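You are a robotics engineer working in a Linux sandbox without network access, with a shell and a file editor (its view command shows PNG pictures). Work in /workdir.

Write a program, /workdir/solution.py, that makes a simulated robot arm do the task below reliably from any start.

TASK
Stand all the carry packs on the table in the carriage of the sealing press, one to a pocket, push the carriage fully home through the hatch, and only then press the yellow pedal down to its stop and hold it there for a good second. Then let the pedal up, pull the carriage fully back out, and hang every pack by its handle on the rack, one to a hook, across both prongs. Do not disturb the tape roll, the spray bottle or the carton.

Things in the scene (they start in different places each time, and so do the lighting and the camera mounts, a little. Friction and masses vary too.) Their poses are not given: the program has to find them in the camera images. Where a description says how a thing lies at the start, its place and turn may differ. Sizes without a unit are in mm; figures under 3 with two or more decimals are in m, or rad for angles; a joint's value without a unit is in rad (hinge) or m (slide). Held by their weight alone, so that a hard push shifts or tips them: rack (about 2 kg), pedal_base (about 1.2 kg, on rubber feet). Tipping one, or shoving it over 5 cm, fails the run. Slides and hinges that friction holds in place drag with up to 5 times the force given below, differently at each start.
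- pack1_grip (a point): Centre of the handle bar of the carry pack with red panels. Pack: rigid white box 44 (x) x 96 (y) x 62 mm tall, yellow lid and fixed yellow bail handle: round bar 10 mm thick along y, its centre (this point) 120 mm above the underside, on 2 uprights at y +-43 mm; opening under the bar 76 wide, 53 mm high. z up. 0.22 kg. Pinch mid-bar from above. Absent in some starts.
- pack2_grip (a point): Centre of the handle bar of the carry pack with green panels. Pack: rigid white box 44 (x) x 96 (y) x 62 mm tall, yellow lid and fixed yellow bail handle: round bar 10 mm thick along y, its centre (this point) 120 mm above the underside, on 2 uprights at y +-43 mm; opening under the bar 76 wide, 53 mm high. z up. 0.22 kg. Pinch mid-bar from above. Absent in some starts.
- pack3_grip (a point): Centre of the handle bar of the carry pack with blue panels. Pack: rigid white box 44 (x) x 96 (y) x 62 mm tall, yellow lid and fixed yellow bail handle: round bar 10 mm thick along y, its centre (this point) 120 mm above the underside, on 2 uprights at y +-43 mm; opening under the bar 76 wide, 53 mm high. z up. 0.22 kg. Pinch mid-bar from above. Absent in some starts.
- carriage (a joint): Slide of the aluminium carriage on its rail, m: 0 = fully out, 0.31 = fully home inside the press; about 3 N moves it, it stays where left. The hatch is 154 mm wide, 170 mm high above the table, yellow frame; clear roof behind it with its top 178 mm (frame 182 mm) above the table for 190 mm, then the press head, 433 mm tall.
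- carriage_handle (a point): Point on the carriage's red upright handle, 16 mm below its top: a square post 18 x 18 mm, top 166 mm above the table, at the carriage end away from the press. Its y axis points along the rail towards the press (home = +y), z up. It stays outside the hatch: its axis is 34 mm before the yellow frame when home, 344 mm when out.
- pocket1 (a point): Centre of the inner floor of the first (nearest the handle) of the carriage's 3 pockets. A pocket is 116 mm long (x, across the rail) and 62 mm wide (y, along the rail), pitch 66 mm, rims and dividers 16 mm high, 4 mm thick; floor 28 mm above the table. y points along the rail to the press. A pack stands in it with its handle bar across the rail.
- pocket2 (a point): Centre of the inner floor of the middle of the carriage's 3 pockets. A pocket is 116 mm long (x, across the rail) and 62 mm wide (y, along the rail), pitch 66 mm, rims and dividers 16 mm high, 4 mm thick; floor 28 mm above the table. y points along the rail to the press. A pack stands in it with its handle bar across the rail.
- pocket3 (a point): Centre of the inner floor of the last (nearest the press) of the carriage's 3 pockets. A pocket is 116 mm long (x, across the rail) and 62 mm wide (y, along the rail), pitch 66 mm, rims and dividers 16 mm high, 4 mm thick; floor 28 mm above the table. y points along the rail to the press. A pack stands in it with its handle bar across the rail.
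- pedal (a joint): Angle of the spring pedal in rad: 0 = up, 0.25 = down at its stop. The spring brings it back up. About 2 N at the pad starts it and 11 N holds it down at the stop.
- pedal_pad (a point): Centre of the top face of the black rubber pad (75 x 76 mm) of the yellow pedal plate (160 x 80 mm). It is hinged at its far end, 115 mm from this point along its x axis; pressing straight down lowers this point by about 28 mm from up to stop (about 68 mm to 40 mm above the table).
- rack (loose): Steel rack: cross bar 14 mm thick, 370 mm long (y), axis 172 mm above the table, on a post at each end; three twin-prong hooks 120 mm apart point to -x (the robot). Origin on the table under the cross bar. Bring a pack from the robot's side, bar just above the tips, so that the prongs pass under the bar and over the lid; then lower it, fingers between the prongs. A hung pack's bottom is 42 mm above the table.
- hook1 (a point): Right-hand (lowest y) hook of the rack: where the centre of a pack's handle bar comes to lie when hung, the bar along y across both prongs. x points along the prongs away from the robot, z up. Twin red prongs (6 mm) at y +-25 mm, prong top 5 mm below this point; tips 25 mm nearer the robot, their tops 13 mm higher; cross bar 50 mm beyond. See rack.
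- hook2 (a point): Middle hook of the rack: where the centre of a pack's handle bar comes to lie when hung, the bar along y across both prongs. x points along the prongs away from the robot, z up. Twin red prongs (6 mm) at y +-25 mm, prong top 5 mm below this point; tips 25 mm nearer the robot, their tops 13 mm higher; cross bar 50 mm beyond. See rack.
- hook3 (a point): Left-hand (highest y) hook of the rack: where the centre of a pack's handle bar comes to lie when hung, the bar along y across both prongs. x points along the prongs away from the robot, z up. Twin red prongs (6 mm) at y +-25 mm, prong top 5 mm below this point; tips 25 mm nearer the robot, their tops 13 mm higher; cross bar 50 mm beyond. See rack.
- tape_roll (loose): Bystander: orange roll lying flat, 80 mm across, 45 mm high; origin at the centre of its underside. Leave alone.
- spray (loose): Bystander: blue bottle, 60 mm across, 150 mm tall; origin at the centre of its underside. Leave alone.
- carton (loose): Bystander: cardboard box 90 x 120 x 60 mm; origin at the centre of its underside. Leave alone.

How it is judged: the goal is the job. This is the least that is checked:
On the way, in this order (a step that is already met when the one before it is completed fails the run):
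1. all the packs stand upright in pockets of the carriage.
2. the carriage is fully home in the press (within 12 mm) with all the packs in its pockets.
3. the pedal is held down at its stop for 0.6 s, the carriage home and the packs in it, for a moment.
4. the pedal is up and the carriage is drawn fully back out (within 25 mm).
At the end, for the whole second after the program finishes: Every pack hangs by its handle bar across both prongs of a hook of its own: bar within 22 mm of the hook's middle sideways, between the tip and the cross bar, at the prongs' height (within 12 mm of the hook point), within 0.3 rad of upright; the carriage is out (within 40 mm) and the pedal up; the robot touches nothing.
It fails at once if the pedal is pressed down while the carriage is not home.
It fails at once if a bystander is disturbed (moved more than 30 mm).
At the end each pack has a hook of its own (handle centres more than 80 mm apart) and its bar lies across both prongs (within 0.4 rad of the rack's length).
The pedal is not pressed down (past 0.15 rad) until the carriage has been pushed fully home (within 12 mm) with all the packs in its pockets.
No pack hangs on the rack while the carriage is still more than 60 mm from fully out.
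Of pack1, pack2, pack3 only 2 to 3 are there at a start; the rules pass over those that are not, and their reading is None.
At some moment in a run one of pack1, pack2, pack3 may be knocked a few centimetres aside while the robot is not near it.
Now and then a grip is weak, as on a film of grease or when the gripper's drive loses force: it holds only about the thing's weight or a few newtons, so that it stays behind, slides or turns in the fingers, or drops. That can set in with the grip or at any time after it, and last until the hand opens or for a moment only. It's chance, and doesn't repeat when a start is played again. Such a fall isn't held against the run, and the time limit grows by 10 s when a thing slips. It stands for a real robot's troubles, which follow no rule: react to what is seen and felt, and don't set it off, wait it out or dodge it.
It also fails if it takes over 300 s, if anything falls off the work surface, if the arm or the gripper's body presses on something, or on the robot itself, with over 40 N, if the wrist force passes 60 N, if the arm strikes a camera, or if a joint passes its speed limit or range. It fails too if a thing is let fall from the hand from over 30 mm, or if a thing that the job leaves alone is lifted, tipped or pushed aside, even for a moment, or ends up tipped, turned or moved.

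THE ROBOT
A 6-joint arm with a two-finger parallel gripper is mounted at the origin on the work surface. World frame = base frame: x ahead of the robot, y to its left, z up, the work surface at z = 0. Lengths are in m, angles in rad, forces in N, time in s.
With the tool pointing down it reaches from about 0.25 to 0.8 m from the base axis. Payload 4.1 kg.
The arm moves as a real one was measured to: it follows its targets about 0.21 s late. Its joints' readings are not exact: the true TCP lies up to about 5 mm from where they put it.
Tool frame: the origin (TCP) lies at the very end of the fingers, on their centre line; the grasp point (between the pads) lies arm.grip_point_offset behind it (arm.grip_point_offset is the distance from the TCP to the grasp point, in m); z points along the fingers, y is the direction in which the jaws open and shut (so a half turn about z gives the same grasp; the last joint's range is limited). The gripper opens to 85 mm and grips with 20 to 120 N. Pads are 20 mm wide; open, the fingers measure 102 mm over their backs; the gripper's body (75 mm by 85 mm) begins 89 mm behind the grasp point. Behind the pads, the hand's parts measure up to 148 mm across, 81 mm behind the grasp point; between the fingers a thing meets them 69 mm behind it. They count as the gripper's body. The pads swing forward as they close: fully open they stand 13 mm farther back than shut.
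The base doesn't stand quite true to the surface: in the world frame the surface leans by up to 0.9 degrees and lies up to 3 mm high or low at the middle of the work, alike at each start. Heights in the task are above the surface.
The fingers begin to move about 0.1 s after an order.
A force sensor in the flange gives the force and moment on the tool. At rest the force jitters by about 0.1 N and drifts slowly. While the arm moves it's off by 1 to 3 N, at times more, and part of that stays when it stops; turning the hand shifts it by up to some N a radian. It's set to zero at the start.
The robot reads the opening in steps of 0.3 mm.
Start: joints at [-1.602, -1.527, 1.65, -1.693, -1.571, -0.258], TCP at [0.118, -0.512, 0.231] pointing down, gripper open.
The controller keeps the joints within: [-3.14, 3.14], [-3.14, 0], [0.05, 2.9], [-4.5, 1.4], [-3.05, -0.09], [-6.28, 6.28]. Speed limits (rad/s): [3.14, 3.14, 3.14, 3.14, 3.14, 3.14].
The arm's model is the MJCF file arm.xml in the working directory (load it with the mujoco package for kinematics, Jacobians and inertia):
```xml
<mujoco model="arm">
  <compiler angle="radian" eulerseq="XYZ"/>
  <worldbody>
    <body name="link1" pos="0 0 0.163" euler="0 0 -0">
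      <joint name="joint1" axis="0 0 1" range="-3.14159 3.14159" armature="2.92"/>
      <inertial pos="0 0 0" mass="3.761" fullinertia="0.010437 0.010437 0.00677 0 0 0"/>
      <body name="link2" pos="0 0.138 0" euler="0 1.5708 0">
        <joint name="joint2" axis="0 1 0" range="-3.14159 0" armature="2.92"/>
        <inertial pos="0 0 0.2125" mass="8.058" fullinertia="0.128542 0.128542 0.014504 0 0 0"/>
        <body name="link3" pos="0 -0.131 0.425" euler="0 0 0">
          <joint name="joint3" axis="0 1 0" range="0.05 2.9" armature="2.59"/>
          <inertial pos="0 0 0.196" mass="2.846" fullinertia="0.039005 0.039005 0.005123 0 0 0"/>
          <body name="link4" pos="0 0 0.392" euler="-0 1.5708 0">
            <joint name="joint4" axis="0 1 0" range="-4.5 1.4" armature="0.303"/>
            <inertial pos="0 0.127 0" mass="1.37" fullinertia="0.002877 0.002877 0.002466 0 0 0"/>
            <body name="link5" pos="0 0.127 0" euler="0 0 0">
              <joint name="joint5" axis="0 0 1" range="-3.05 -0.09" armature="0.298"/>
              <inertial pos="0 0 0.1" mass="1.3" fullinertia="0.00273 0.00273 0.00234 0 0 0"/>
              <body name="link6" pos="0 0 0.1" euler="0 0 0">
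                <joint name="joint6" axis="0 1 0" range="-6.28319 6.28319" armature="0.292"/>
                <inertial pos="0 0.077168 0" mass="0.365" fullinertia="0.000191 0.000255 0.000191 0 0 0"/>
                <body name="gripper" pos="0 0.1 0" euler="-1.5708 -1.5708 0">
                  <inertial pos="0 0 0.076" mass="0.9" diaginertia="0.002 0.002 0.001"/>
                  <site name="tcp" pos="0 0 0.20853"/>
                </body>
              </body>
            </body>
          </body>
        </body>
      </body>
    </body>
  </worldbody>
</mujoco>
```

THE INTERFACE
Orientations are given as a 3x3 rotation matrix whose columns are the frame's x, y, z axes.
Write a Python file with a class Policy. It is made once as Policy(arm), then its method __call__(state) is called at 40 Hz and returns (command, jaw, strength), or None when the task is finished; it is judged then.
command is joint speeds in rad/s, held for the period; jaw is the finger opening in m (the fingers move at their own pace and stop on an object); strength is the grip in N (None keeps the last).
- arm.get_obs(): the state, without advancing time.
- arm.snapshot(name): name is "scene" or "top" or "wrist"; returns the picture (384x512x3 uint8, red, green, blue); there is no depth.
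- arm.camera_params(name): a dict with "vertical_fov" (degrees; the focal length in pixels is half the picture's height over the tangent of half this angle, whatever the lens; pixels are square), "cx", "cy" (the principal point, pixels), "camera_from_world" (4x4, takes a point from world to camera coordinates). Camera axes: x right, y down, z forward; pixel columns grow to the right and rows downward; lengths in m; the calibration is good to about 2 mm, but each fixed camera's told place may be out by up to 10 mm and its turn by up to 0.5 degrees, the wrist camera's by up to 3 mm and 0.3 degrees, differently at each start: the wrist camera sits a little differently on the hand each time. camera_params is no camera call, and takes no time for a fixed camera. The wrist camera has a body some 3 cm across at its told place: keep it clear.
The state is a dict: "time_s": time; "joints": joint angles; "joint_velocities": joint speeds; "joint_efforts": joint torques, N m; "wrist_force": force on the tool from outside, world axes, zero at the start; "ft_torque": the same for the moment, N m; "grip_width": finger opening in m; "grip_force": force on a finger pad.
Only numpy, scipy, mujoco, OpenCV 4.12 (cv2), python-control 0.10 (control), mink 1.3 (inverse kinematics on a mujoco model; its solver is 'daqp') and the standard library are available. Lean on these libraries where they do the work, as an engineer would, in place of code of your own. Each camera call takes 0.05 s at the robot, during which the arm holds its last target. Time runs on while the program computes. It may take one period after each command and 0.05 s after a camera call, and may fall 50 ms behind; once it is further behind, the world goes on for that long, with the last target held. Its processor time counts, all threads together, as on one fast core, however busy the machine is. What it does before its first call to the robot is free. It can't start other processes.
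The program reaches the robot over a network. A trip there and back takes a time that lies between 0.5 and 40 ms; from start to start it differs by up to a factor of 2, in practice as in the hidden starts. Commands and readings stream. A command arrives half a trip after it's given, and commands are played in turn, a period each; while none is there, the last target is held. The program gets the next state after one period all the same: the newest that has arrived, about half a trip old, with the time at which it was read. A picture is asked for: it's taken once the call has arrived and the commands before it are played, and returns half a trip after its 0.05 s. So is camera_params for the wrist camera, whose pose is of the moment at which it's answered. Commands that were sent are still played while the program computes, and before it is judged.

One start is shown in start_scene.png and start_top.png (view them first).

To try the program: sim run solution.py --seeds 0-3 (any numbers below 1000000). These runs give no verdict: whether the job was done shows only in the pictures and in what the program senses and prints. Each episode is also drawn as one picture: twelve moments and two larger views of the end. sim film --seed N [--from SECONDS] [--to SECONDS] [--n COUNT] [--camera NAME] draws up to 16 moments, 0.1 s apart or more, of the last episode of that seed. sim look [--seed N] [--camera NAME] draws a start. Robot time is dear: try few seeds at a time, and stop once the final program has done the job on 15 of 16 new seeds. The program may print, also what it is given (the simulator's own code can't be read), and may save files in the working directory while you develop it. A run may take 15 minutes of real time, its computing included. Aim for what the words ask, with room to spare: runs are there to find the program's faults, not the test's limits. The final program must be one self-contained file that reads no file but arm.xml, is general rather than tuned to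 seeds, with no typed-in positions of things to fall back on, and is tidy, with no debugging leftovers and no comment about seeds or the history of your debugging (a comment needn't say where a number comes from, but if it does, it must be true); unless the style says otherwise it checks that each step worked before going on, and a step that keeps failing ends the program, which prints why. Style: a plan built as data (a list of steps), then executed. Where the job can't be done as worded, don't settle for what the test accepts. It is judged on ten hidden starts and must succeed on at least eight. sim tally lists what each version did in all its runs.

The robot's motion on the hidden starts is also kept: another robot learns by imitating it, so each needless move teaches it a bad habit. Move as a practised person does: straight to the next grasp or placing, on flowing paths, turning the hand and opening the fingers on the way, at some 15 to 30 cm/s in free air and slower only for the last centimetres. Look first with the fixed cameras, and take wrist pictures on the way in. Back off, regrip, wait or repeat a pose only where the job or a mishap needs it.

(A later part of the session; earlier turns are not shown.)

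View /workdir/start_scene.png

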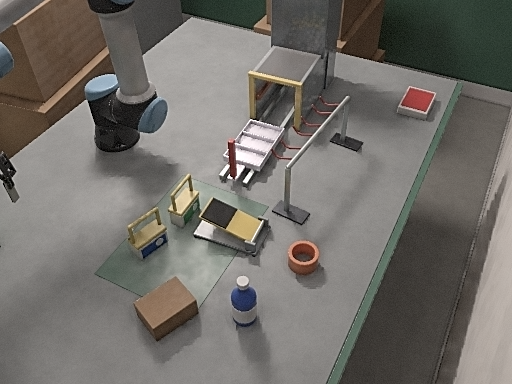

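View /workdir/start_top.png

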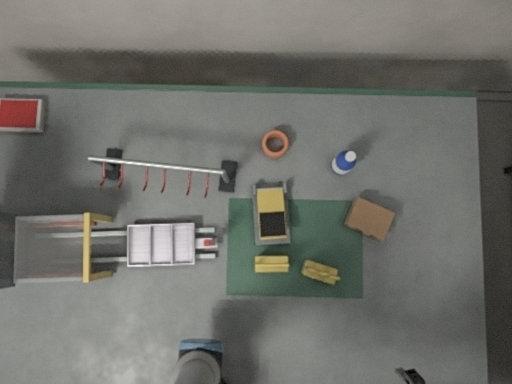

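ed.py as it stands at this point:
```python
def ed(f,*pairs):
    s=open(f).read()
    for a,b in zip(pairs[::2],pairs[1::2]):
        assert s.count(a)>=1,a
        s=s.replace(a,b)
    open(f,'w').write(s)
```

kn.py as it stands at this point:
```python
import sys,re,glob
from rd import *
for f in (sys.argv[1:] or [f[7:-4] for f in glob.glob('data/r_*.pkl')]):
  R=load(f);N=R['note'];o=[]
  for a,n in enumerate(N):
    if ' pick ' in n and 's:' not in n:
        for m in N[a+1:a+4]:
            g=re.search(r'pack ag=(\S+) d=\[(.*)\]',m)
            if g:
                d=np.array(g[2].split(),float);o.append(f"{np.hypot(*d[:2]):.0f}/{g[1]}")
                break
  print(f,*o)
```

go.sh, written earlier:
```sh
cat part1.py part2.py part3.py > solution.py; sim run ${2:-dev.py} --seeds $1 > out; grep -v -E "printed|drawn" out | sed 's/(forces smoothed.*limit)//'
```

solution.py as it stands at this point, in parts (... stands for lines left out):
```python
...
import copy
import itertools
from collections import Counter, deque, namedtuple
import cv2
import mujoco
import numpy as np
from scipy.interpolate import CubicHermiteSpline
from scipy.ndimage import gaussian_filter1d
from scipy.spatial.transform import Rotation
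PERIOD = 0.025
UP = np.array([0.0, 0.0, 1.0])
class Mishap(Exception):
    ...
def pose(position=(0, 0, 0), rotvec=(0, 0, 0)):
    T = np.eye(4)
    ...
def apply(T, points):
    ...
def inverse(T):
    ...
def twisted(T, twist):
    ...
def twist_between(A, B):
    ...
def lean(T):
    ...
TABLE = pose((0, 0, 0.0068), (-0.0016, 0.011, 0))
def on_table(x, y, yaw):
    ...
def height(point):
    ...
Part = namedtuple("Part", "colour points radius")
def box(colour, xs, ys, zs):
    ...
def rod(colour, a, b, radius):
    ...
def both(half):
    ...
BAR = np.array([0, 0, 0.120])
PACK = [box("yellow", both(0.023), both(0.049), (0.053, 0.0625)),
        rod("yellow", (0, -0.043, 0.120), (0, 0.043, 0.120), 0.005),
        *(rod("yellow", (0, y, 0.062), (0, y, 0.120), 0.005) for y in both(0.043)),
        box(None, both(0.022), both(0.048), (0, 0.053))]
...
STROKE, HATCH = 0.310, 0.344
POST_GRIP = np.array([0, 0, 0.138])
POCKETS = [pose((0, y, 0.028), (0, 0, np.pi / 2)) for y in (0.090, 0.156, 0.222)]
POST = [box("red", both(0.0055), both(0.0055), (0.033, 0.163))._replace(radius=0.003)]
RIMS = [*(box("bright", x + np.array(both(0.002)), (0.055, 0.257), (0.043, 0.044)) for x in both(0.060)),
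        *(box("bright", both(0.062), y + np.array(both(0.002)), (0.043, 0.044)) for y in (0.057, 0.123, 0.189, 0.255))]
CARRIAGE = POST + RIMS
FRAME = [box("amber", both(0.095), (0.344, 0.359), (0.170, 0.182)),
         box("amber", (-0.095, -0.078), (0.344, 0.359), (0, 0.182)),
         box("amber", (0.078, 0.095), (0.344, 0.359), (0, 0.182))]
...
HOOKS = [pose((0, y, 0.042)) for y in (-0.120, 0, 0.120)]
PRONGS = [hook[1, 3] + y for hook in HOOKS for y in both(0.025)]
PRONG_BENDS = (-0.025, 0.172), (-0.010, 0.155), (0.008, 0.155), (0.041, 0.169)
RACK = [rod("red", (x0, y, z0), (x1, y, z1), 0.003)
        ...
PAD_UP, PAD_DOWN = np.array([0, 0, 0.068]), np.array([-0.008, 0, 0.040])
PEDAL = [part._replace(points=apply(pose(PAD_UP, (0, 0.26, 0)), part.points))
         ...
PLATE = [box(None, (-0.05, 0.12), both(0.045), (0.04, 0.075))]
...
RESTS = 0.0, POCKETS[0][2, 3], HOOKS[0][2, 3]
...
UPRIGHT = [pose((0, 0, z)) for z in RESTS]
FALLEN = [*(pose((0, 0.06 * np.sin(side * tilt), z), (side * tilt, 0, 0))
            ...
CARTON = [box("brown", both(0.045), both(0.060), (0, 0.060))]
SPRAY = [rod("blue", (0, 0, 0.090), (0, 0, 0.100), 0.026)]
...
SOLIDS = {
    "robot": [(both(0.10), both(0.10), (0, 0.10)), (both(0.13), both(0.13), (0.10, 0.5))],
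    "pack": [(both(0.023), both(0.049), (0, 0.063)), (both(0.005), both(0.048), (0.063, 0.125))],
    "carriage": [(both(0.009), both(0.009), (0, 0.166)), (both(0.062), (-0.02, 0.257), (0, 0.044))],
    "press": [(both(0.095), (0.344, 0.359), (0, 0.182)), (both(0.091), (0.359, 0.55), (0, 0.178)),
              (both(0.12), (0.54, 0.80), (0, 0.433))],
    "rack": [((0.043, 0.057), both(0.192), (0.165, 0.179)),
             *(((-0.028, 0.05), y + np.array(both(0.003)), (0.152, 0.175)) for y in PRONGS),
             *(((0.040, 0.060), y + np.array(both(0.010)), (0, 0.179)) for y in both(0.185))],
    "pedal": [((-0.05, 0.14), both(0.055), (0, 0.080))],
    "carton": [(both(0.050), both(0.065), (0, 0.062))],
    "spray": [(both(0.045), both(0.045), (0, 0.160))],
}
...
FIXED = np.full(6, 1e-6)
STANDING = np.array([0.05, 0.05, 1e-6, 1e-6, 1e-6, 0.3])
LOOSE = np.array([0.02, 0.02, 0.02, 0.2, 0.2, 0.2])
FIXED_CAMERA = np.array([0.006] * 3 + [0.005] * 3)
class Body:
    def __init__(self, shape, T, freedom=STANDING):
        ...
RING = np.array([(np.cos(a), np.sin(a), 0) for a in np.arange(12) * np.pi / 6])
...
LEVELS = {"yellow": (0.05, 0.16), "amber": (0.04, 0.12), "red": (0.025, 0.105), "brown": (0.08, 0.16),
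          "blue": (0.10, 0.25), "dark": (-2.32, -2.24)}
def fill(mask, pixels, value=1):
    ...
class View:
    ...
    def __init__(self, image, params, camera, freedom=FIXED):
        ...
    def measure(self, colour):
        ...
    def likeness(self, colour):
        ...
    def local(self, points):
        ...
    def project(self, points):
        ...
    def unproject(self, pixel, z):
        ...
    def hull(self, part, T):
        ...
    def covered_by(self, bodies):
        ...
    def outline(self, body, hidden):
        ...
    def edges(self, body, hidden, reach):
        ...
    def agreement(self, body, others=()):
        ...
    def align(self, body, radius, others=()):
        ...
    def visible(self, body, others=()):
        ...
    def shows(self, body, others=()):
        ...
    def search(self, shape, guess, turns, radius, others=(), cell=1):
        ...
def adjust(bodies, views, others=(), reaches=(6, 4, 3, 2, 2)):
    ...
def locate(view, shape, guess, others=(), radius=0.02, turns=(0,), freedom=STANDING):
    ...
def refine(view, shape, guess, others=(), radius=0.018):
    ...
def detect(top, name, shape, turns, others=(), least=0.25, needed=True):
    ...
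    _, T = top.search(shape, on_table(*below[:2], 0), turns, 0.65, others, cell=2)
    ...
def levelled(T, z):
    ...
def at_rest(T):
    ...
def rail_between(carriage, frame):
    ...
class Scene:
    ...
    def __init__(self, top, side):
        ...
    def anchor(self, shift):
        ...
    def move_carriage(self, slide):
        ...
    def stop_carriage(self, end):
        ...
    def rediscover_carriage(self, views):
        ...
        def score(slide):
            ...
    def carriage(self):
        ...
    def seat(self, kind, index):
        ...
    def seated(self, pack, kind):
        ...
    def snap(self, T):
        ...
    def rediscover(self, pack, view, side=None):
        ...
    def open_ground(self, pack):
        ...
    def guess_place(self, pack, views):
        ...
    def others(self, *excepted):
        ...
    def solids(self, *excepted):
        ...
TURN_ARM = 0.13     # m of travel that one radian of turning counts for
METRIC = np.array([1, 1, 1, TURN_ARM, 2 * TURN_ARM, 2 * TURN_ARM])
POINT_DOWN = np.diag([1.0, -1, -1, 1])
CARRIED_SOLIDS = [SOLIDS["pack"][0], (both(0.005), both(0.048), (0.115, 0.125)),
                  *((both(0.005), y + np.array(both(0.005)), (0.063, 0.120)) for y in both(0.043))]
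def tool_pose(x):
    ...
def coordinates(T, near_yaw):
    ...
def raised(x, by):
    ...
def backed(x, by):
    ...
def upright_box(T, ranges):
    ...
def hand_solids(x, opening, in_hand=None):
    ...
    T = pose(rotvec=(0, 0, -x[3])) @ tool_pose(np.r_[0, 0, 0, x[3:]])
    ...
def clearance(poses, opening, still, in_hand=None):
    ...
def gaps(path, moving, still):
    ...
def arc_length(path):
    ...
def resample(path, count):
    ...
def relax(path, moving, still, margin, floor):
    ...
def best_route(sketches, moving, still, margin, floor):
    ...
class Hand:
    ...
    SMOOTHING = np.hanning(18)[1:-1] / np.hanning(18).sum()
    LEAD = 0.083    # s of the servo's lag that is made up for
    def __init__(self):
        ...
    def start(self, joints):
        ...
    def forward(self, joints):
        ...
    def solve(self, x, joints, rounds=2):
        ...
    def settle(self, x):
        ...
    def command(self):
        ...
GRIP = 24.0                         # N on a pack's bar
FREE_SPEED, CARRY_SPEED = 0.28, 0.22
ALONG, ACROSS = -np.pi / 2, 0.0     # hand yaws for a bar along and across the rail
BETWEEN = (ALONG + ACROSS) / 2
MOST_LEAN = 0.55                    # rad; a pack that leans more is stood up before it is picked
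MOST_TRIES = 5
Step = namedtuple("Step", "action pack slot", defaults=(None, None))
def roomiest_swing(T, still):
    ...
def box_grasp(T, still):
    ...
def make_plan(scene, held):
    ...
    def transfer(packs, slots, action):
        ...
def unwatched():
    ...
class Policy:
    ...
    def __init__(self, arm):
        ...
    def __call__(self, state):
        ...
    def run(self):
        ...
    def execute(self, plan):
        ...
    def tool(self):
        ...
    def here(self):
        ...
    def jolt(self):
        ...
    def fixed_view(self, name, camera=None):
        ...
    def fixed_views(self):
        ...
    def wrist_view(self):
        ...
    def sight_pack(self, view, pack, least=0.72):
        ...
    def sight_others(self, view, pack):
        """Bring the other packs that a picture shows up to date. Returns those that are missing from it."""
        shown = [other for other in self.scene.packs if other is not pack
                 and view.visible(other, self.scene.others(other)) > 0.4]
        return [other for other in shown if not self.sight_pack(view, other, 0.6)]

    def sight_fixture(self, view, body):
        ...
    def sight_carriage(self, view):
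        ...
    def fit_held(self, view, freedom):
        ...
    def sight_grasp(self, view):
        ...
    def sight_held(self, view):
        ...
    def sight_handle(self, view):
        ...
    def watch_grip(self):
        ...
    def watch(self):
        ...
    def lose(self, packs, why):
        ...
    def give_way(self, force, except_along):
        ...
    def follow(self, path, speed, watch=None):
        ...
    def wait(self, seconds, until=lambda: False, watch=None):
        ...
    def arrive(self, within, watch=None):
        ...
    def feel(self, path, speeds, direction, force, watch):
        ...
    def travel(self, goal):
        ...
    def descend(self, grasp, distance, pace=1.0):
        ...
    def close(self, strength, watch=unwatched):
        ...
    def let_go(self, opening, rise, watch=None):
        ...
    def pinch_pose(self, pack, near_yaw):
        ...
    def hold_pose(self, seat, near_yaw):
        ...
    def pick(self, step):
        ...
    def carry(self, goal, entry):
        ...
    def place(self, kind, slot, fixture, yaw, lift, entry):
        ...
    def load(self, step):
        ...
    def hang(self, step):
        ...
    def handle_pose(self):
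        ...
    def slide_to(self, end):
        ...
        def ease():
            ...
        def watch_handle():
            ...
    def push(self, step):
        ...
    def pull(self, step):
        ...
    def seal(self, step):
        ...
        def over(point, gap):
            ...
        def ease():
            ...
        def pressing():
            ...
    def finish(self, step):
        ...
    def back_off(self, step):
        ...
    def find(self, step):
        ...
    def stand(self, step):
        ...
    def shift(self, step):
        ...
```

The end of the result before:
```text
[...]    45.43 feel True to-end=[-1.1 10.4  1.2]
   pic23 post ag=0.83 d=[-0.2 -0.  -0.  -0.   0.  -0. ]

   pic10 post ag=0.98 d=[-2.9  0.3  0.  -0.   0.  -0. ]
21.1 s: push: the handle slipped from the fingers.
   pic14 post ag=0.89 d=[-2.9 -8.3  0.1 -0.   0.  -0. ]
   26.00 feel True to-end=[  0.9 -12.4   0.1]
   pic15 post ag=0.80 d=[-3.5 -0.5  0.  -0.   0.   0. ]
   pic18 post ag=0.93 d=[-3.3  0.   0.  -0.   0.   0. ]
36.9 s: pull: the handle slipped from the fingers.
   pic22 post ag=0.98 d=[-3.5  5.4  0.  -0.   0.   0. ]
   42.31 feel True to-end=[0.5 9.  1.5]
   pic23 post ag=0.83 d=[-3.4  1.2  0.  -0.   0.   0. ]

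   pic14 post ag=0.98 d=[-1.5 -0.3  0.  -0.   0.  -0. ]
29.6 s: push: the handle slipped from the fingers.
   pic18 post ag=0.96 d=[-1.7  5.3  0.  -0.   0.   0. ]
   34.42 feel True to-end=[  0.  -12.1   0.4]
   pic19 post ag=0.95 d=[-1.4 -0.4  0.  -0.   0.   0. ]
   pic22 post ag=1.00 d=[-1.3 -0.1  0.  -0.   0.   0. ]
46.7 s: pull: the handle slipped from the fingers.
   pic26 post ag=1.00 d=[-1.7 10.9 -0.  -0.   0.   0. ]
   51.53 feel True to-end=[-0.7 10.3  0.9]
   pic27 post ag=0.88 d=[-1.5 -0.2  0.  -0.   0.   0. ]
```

```bash
cd /workdir && wc -l part?.py solution.py; awk 'length>120{print FILENAME": "FNR": "length}' solution.py; grep -n "#" solution.py | cut -c1-150; sim run solution.py --seeds 100-103 | grep -v drawn
```

```text
   563 part1.py
   277 part2.py
   579 part3.py
  1419 solution.py
  2838 total
26:# ---------------------------------------------------------------- geometry
58:# The surface's lean and height in the robot's frame, which are the same at each start,
59:# measured by touching it with the fingertips.
71:# ---------------------------------------------------------------- the things, in their own frames
94:# The press has its origin under the carriage's handle when the carriage is out; +y leads home.
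106:# The rack has its origin on the table under the middle hook's point.
113:# The pedal has its origin on the table under the centre of the raised pad.
120:# The heights of a pack's underside on the table, in a pocket and on a hook.
123:# The ways a pack may come to lie, as starting points for a search.
134:# Boxes to keep clear of: x, y and z ranges.
149:# How far (m, rad) a fit may move a pose in x, y, z and about them.
161:# ---------------------------------------------------------------- vision
165:# The levels between which a colour measure goes from "not that colour" to "that colour".
441:        # Correct the two fixed cameras until they agree on where everything is.
523:                # One picture tells depth poorly, so lying flat on the table is preferred to floating.
566:# ---------------------------------------------------------------- paths
567:# A hand pose is written as six numbers: the TCP's x, y, z, the yaw of the tool's x axis (the side
568:# on which the wrist camera sits), and the tilt from pointing down about the world's x and y.
570:TURN_ARM = 0.13     # m of travel that one radian of turning counts for
614:        (both(0.011), both(half + 0.009), (-0.045, 0)),                 # fingers
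615:        (both(0.020), both(half + 0.028), (-0.070, -0.045)),            # knuckles
616:        (both(0.020), both(0.064 + half / 4), (-0.125, -0.070)),        # linkage
617:        (both(0.040), both(0.045), (-0.300, -0.108)),                   # body
618:        ((0.045, 0.087), (-0.043, 0), (-0.210, -0.168)))]               # camera
700:# ---------------------------------------------------------------- the arm
706:    LEAD = 0.083    # s of the servo's lag that is made up for
751:# ---------------------------------------------------------------- the plan
753:GRIP = 24.0                         # N on a pack's bar
755:ALONG, ACROSS = -np.pi / 2, 0.0     # hand yaws for a bar along and across the rail
757:MOST_LEAN = 0.55                    # rad; a pack that leans more is stood up before it is picked
816:        # The nearest pack goes first, to the farthest pocket, so that none stands in another's way.
830:    # The packs keep their order on the rack, and go first from the end that has the room to turn.
841:# ---------------------------------------------------------------- carrying it out
856:        self.held = None            # the pack in the fingers
857:        self.in_hand = None         # its pose in the tool frame
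858:        self.lost = []              # packs that have to be looked for
859:        self.handle_lost = False    # whether the carriage has to be looked for
860:        self.confirmed = []         # hung packs that the side camera missed and the wrist camera checked
861:        self.depth_bias = 0.0       # how far the camera sees it off that pose, along its z, when just pinched
862:        self.touched_at = -np.inf   # when the fingers last took or left something
902:    # ------------------------------------------------------------ senses
1013:    # ------------------------------------------------------------ moving
1101:    # ------------------------------------------------------------ packs
1218:    # ------------------------------------------------------------ carriage and pedal
1256:        # The first leg takes a second or more, so that the rail's drag is steady when the stop is felt for.
1327:    # ------------------------------------------------------------ after a mishap
1380:        # Where it is cramped the fingers may ease other packs aside, but nothing that is fixed.
seed 100: ran (61.73 s, 0.33 s of it while the program computed)
  peaks (forces smoothed over 0.04 s; joint_speed as a share of its limit): {'wrist_N': 27.27, 'joint_speed': 0.55}
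  printed:
    Done: 3 packs sealed and hung.
seed 101: ran (61.41 s, 0.35 s of it while the program computed)
  peaks (forces smoothed over 0.04 s; joint_speed as a share of its limit): {'wrist_N': 26.44, 'joint_speed': 0.53}
  printed:
    Done: 3 packs sealed and hung.
seed 102: ran (47.7 s, 0.31 s of it while the program computed)
  peaks (forces smoothed over 0.04 s; joint_speed as a share of its limit): {'wrist_N': 26.16, 'joint_speed': 0.54}
  printed:
    Done: 2 packs sealed and hung.
seed 103: ran (62.83 s, 0.47 s of it while the program computed)
  peaks (forces smoothed over 0.04 s; joint_speed as a share of its limit): {'wrist_N': 25.87, 'joint_speed': 0.61}
  printed:
    24.5 s: load: another pack is out of its pocket.
    Done: 3 packs sealed and hung.
4 run
```

```bash
cd /workdir && ls -t pics | head -4; sim film --seed 103 --from 21 --to 27 --n 8; cp pics/$(ls -t pics | grep film_.*_100 | head -1) f.png; cp pics/$(ls -t pics | grep part | head -1) g.png; sh go.sh 103; python rd.py $(grep -o "id [0-9]*" out | cut -c4-) | head -70
```

View /workdir/f.png

View /workdir/g.png

```text
film_102_103.png
film_102_102.png
film_102_101.png
film_102_100.png
picture: /workdir/pics/part_2_103.png
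seed 103: ran (62.9 s, 0.53 s of it while the program computed)
  peaks : {'wrist_N': 25.89, 'joint_speed': 0.61}
    id 14888
    24.4 s: load: another pack is out of its pocket.
    Done: 3 packs sealed and hung.
1 run
0.1 pick 2 None
   route len=0.50 room=60 ends=183,60 zmax=0.231
   pic2 pack ag=0.98 d=[ 1.1 -4.5 -0.  -0.   0.  16.7]
   pic3 held d=[-0.7 -1.3  2.6  0.   0.  -0. ]
3.8 load 2 2
   route len=0.47 room=13 ends=40,13 zmax=0.176
   pic4 held d=[-0.  -0.5 -3.9 -1.7  9.1  0. ]
   pic4 press ag=0.76 d=[-1.3 -7.3 -0.  -0.  -0.  -6.8]
   7.57 feel True to-end=[-0.1 -0.   7.4]
   pic5 pack ag=1.00 d=[ 0.4  0.1 -0.  -0.   0.  -4.7]
8.1 pick 1 None
   route len=0.59 room=23 ends=23,60 zmax=0.193
   pic6 pack ag=1.00 d=[-1.6 -5.1  0.  -0.  -0.  -6.9]
   pic6 pack ag=0.96 d=[-2.9 -6.   0.   0.   0.  -5.5]
   pic7 held d=[-0.1  0.6  1.2 -0.   0.  -0. ]
11.7 load 1 1
   route len=0.54 room=13 ends=27,13 zmax=0.174
   pic8 held d=[-0.   1.  -4.4  4.8  8.   0. ]
   pic8 press ag=0.83 d=[ 1.8  1.3 -0.  -0.  -0.   3.6]
   15.77 feel True to-end=[-0.1 -0.   7.4]
   pic9 pack ag=0.98 d=[ 0.5  0.5 -0.   0.   0.  -7. ]
   pic9 pack ag=0.89 d=[ 0.7 -1.2 -0.   0.   0.  15.3]
16.3 pick 0 None
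   route len=0.56 room=23 ends=23,61 zmax=0.194
   pic10 pack ag=0.99 d=[ 0.6  0.   0.  -0.  -0.   2. ]
   pic11 held d=[-0.1  0.3  1.6 -0.   0.  -0. ]
19.8 load 0 0
   route len=0.54 room=13 ends=49,13 zmax=0.174
   pic12 held d=[-0.   0.9 -3.1  6.4  6.1  0. ]
   pic12 press ag=0.78 d=[-1.2 -1.7 -0.  -0.  -0.  -5.2]
   23.91 feel True to-end=[-0.1  0.1  7.4]
   pic13 pack ag=0.99 d=[ 0.3  0.3 -0.   0.   0.  -3.4]
   pic13 pack ag=0.56 d=[ 0.9  0.1 -0.  -0.   0.   2. ]
   pic13 pack ag=0.56 d=[ 0.9  0.1 -0.  -0.   0.   2. ]
24.4 s: load: another pack is out of its pocket.
24.4 back_off  None
24.9 find  None
   pic14 pack ag=0.35 d=[  0.9  -1.6  -0.   -0.   -0.  -76. ]
   pic14 pack ag=0.98 d=[   4.1   -9.3   25.1   -4.6   -6.3 -210.9]
   pic14 pack ag=0.96 d=[ -1.2  -0.5   0.    0.   -0.  -11.8]
   pic14 pack ag=0.98 d=[ -1.2   0.5  -1.6   2.4  -3.7 -12.8]
   pic14 pack ag=0.50 d=[  2.   -0.9  -0.    0.    0.  -13.8]
   pic14 pack ag=0.97 d=[ -5.6   6.9 -15.4   2.9  -5.  -13.6]
   REDISCOVER True lean=0.01 [0.461 0.197 0.029] u=[0.01 0.   1.  ]
   pic14 pack ag=0.99 d=[ 0.4 -0.4 -0.   0.  -0.   3.3]
   pic14 pack ag=0.96 d=[ 0.6 -1.  -0.  -0.   0.  -5.5]
25.3 push  None
   route len=0.23 room=29 ends=36,54 zmax=0.222
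   pic15 post ag=0.70 d=[ 0.5  3.2 -0.  -0.  -0.   0. ]
   pic15 rack ag=1.00 d=[-0.2 -0.1 -0.   0.   0.  -2.4]
   30.07 feel True to-end=[-0.2 -8.7  0.2]
   pic16 post ag=0.79 d=[-0.7 -1.   0.  -0.   0.   0. ]
30.6 seal  None
   route len=0.53 room=22 ends=22,54 zmax=0.198
   pic17 pedal ag=0.99 d=[ 0.6 -0.9 -0.  -0.   0.  -8.3]
   pic18 pedal ag=0.99 d=[-0.2  1.8 -0.  -0.   0.  -1.7]
36.6 pull  None
   route len=0.53 room=30 ends=57,45 zmax=0.229
   pic19 post ag=0.95 d=[-1.1  0.6  0.  -0.   0.  -0. ]
   pic19 rack ag=1.00 d=[-1.1  0.6 -0.  -0.   0.  -3.1]
   42.44 feel True to-end=[2.5 9.9 1.5]
   pic20 post ag=0.81 d=[ 1.1  1.4 -0.  -0.   0.  -0. ]
43.0 pick 2 None
   route len=0.30 room=31 ends=31,60 zmax=0.216
   pic21 pack ag=0.98 d=[-0.  -5.6  0.  -0.   0.  -7.3]
   pic21 pack ag=0.66 d=[  2.2 -12.   -0.    0.   -0.  -11.6]
   pic21 pack ag=0.98 d=[-0.5 -4.2  0.  -0.  -0.   5.8]
   pic22 held d=[-0.5  0.7 -3.6  0.   0.   0. ]
45.5 hang 2 2
   route len=0.28 room=3 ends=9,10 zmax=0.176
```

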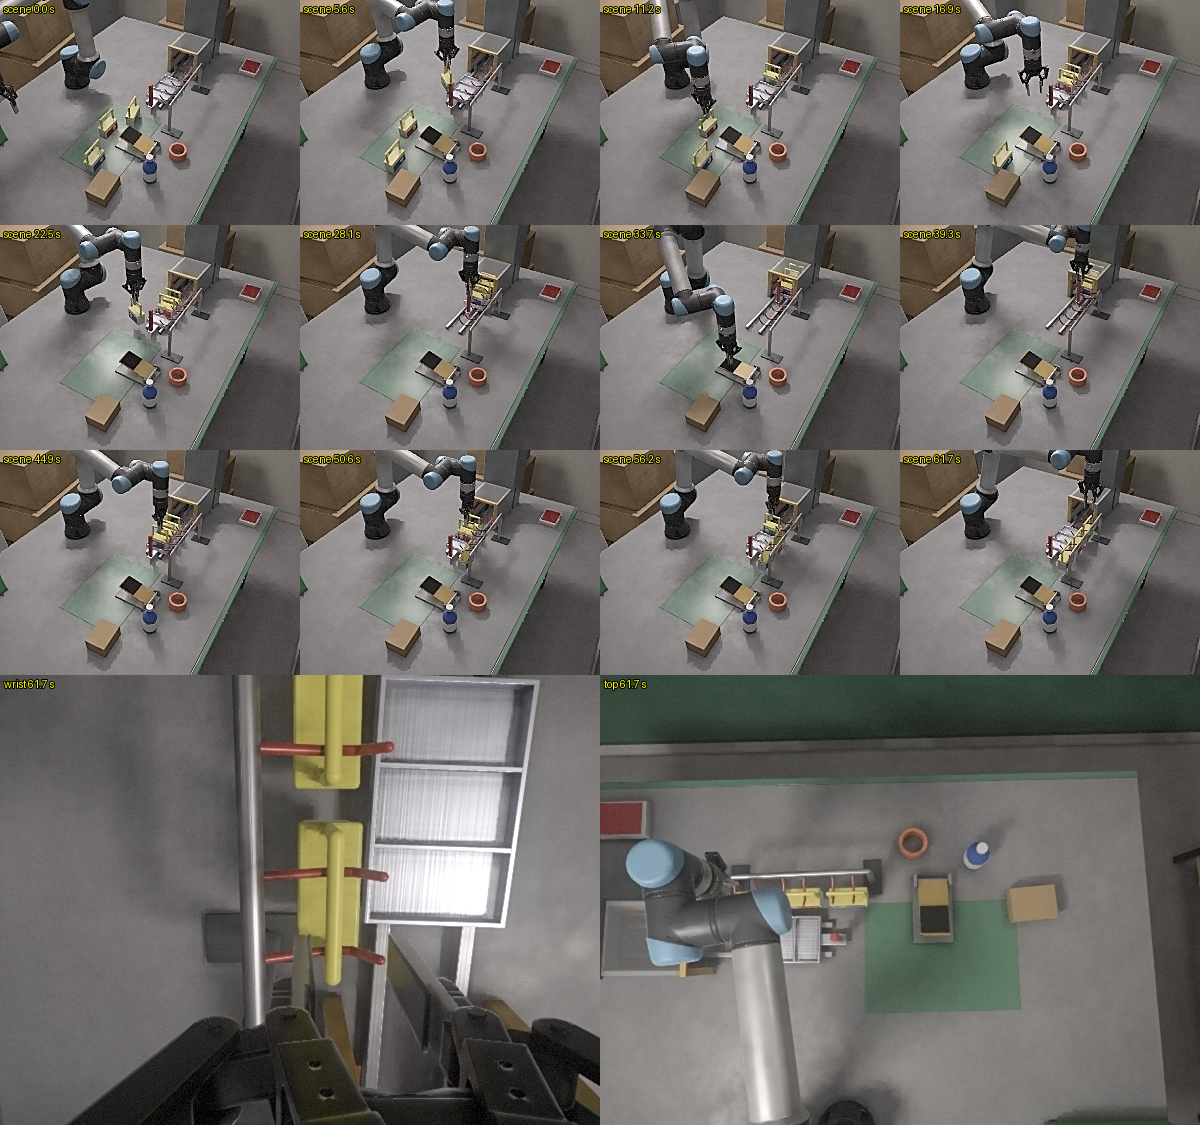

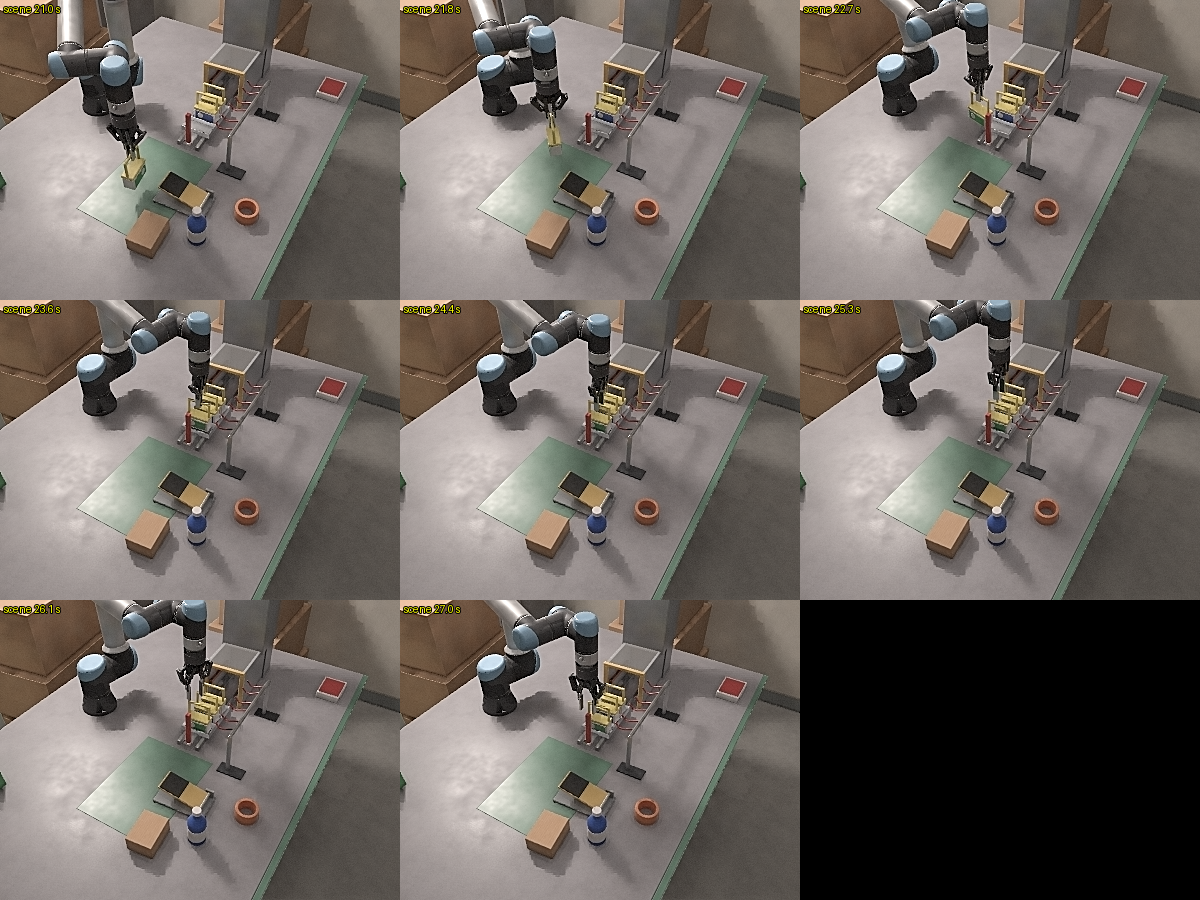

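```bash
cd /workdir && python - <<'E'
from ed import ed
ed('part3.py','''        return [other for other in shown if not self.sight_pack(view, other, 0.6)]''','''        return [other for other in shown if not self.sight_pack(view, other, 0.6)
                and view.agreement(other, self.scene.others(other)) < 0.4]''')
E
python kn.py | awk '{for(i=2;i<=NF;i++){split($i,a,"/"); if(a[1]>15||a[2]<.7){print;break}}}'; sh go.sh 104-109 solution.py
```

```text
6222 45/0.99 1/0.85 0/0.06 2/1.00 4/0.93 4/1.00 1/1.00 2/0.99 1/1.00
6224 6/0.97 2/1.00 0/0.99 36/0.89 2/0.97 0/0.95
6219 3/0.99 1/0.96 39/0.70 7/0.80
seed 104: ran (47.25 s, 0.3 s of it while the program computed)
  peaks : {'wrist_N': 26.62, 'joint_speed': 0.56}
    Done: 2 packs sealed and hung.
seed 105: ran (50.31 s, 0.44 s of it while the program computed)
  peaks : {'wrist_N': 28.29, 'joint_speed': 0.54}
    36.8 s: hang: the pack slipped from the fingers.
    Done: 2 packs sealed and hung.
seed 106: ran (49.33 s, 0.29 s of it while the program computed)
  peaks : {'wrist_N': 26.8, 'joint_speed': 0.53}
    Done: 2 packs sealed and hung.
seed 107: ran (47.25 s, 0.29 s of it while the program computed)
  peaks : {'wrist_N': 28.35, 'joint_speed': 0.55}
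    Done: 2 packs sealed and hung.
seed 108: ran (62.83 s, 0.29 s of it while the program computed)
  peaks : {'wrist_N': 27.75, 'joint_speed': 0.54}
    Done: 3 packs sealed and hung.
seed 109: ran (60.93 s, 0.3 s of it while the program computed)
  peaks : {'wrist_N': 27.44, 'joint_speed': 0.54}
    Done: 3 packs sealed and hung.
6 run
```

```bash
cd /workdir && cat > ends.py <<'E'
import sys,glob,os,cv2,numpy as np
rows=[]
for s in sys.argv[1:]:
    im=cv2.imread(max(glob.glob(f'pics/film_*_{s}.png'),key=os.path.getmtime))
    r=np.hstack([cv2.resize(x,(400,300),interpolation=cv2.INTER_AREA) for x in (im[:225,:300],im[675:,:600],im[675:,600:])])
    cv2.putText(r,s,(410,50),0,1,(0,255,255),2);rows.append(r)
cv2.imwrite('m.png',np.vstack(rows))
E
python ends.py 104 105 106 107 108 109
```

View /workdir/m.png

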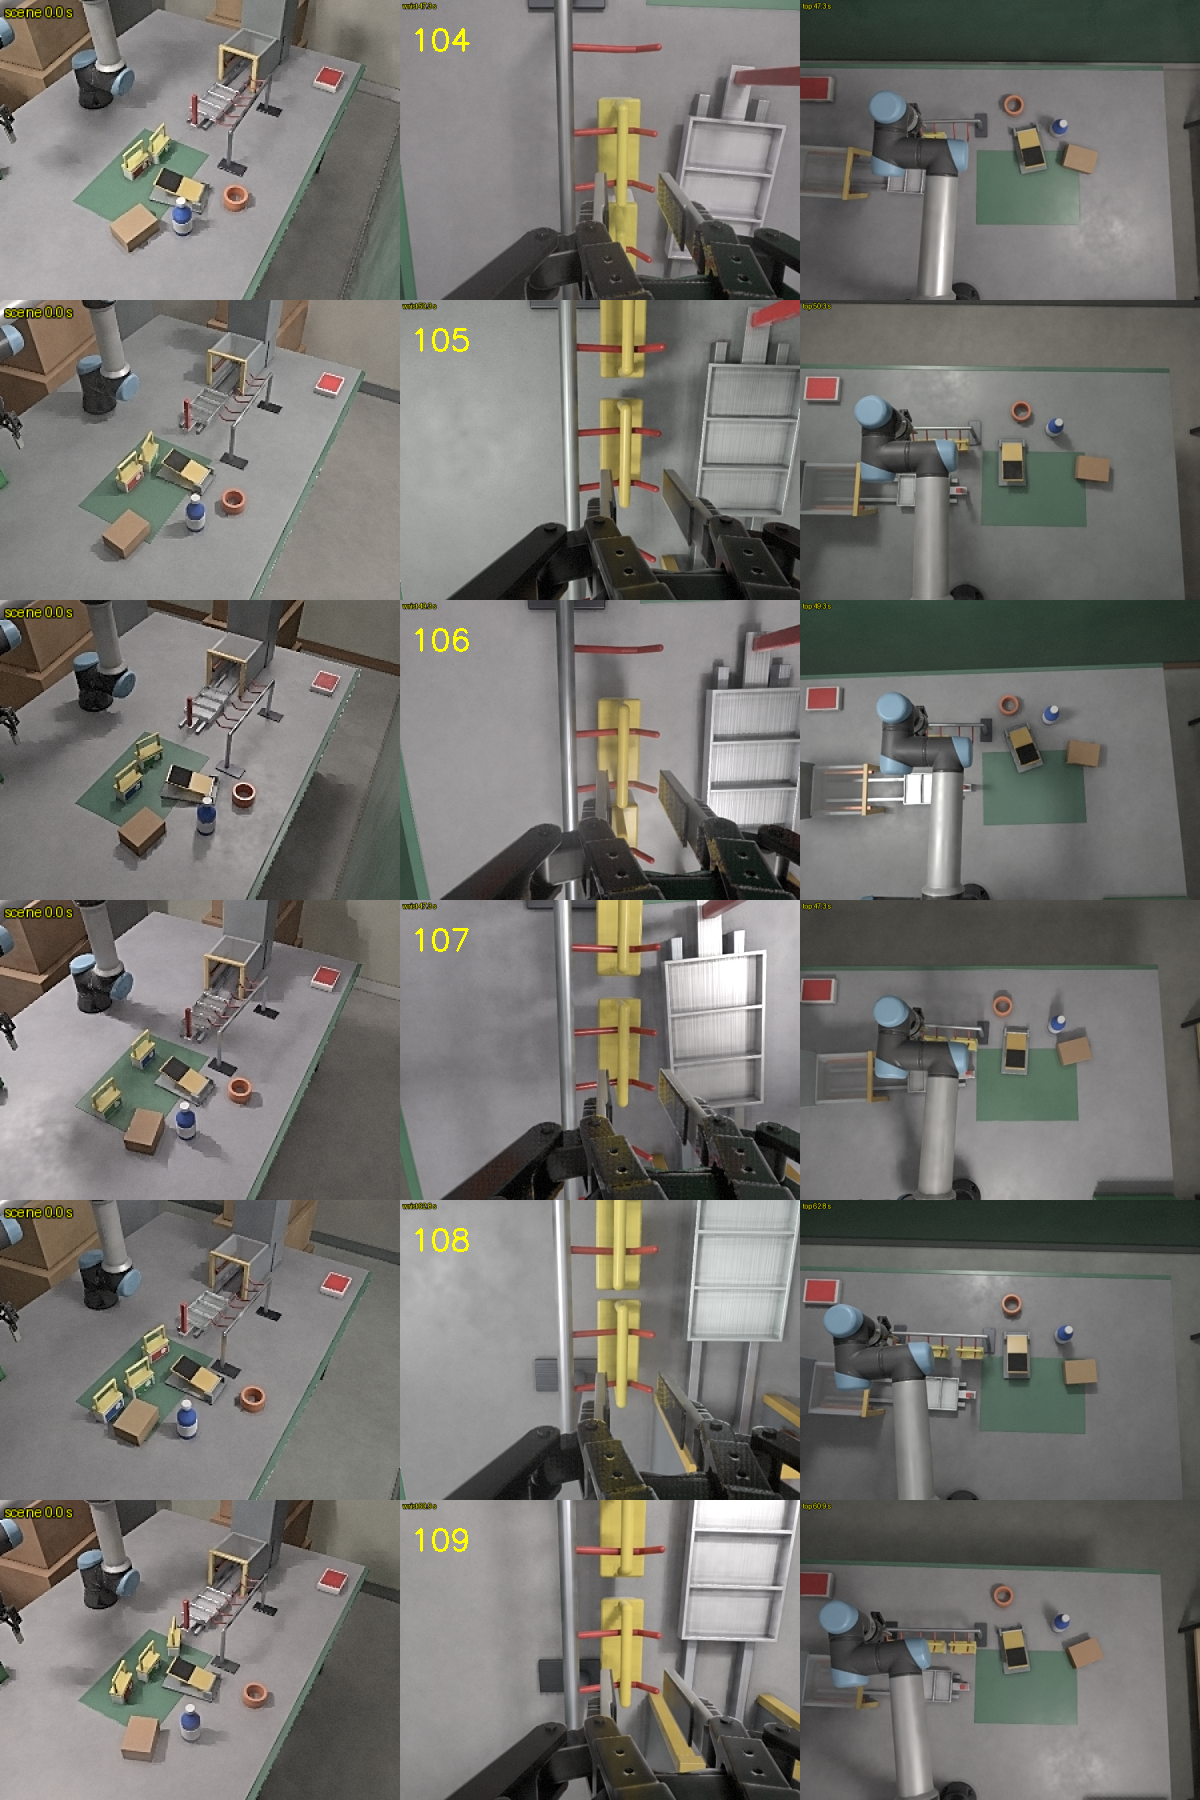

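```bash
cd /workdir && sh go.sh 110-114 solution.py; python ends.py 110 111 112 113 114
```

View /workdir/m.png

```text
seed 110: ran (65.34 s, 0.48 s of it while the program computed)
  peaks : {'wrist_N': 27.53, 'joint_speed': 0.54}
    12.4 s: load: the pack slipped from the fingers.
    Done: 3 packs sealed and hung.
seed 111: ran (51.98 s, 0.44 s of it while the program computed)
  peaks : {'wrist_N': 27.34, 'joint_speed': 0.55}
    12.8 s: load: the pack slipped from the fingers.
    Done: 2 packs sealed and hung.
seed 112: ran (48.78 s, 0.31 s of it while the program computed)
  peaks : {'wrist_N': 26.33, 'joint_speed': 0.54}
    Done: 2 packs sealed and hung.
seed 113: ran (62.35 s, 0.32 s of it while the program computed)
  peaks : {'wrist_N': 27.84, 'joint_speed': 0.58}
    Done: 3 packs sealed and hung.
seed 114: ran (65.93 s, 0.45 s of it while the program computed)
  peaks : {'wrist_N': 25.93, 'joint_speed': 0.54}
    45.4 s: hang: the pack slipped from the fingers.
    Done: 3 packs sealed and hung.
5 run
```

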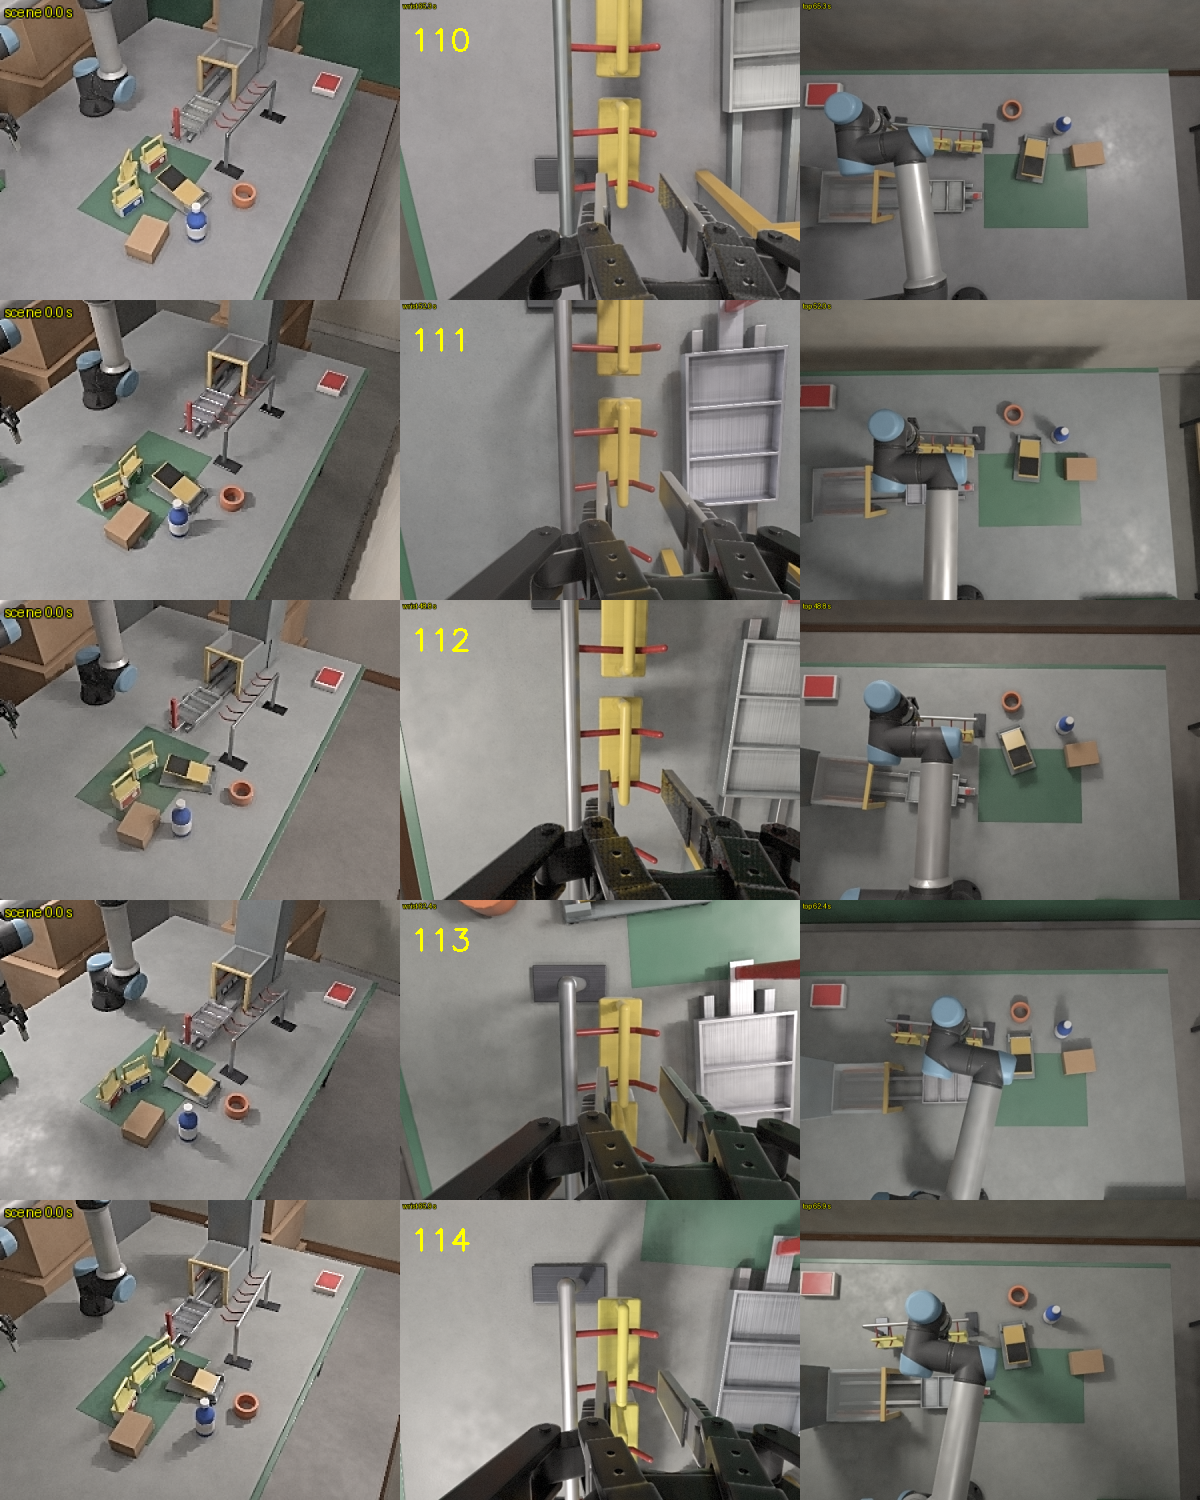

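```bash
cd /workdir && sh go.sh 115-119 solution.py; python ends.py 115 116 117 118 119; sim tally | tail -6
```

View /workdir/m.png

```text
seed 115: ran (48.17 s, 0.27 s of it while the program computed)
  peaks : {'wrist_N': 28.07, 'joint_speed': 0.55}
    Done: 2 packs sealed and hung.
seed 116: ran (62.78 s, 0.28 s of it while the program computed)
  peaks : {'wrist_N': 26.76, 'joint_speed': 0.54}
    Done: 3 packs sealed and hung.
seed 117: ran (46.96 s, 0.28 s of it while the program computed)
  peaks : {'wrist_N': 28.25, 'joint_speed': 0.55}
    Done: 2 packs sealed and hung.
seed 118: ran (48.83 s, 0.28 s of it while the program computed)
  peaks : {'wrist_N': 26.45, 'joint_speed': 0.54}
    Done: 2 packs sealed and hung.
seed 119: ran (66.28 s, 0.44 s of it while the program computed)
  peaks : {'wrist_N': 28.41, 'joint_speed': 0.54}
    22.1 s: load: the pack slipped from the fingers.
    Done: 3 packs sealed and hung.
5 run
version 12, knock.py: 4 runs, on seeds 20-23; peak wrist force 29 N, highest fall 49 mm, largest shift of a thing to be left alone 0 mm
version 13, lean.py: 3 runs, on seeds 20,24-25; peak wrist force 21 N, highest fall 13 mm, largest shift of a thing to be left alone 0 mm
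version 14, lean.py: 3 runs, on seeds 20,25-26; peak wrist force 21 N, highest fall 13 mm, largest shift of a thing to be left alone 0 mm
version 15, hslip.py: 6 runs, on seeds 40-42; peak wrist force 29 N, highest fall 0 mm, largest shift of a thing to be left alone 0 mm
version 16, solution.py: 4 runs, on seeds 100-103; peak wrist force 27 N, highest fall 0 mm, largest shift of a thing to be left alone 0 mm
version 17, solution.py as it stands: 16 runs, on seeds 104-119; peak wrist force 28 N, highest fall 0 mm, largest shift of a thing to be left alone 0 mm
```

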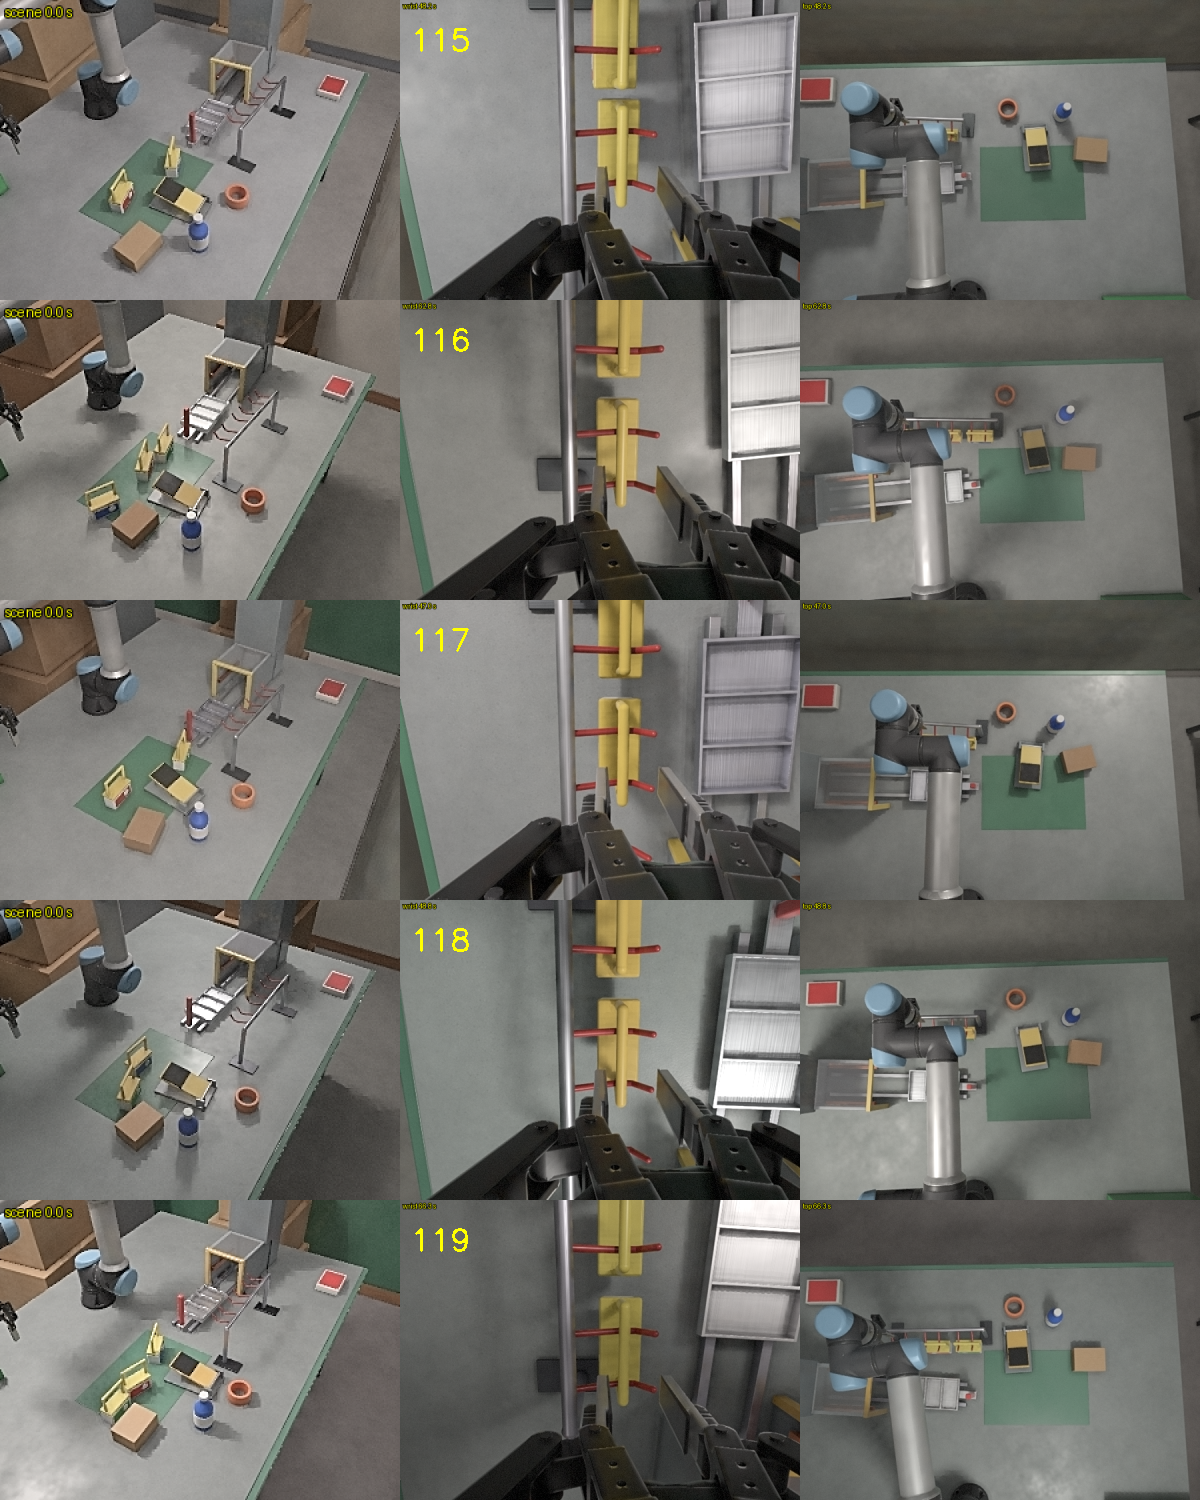

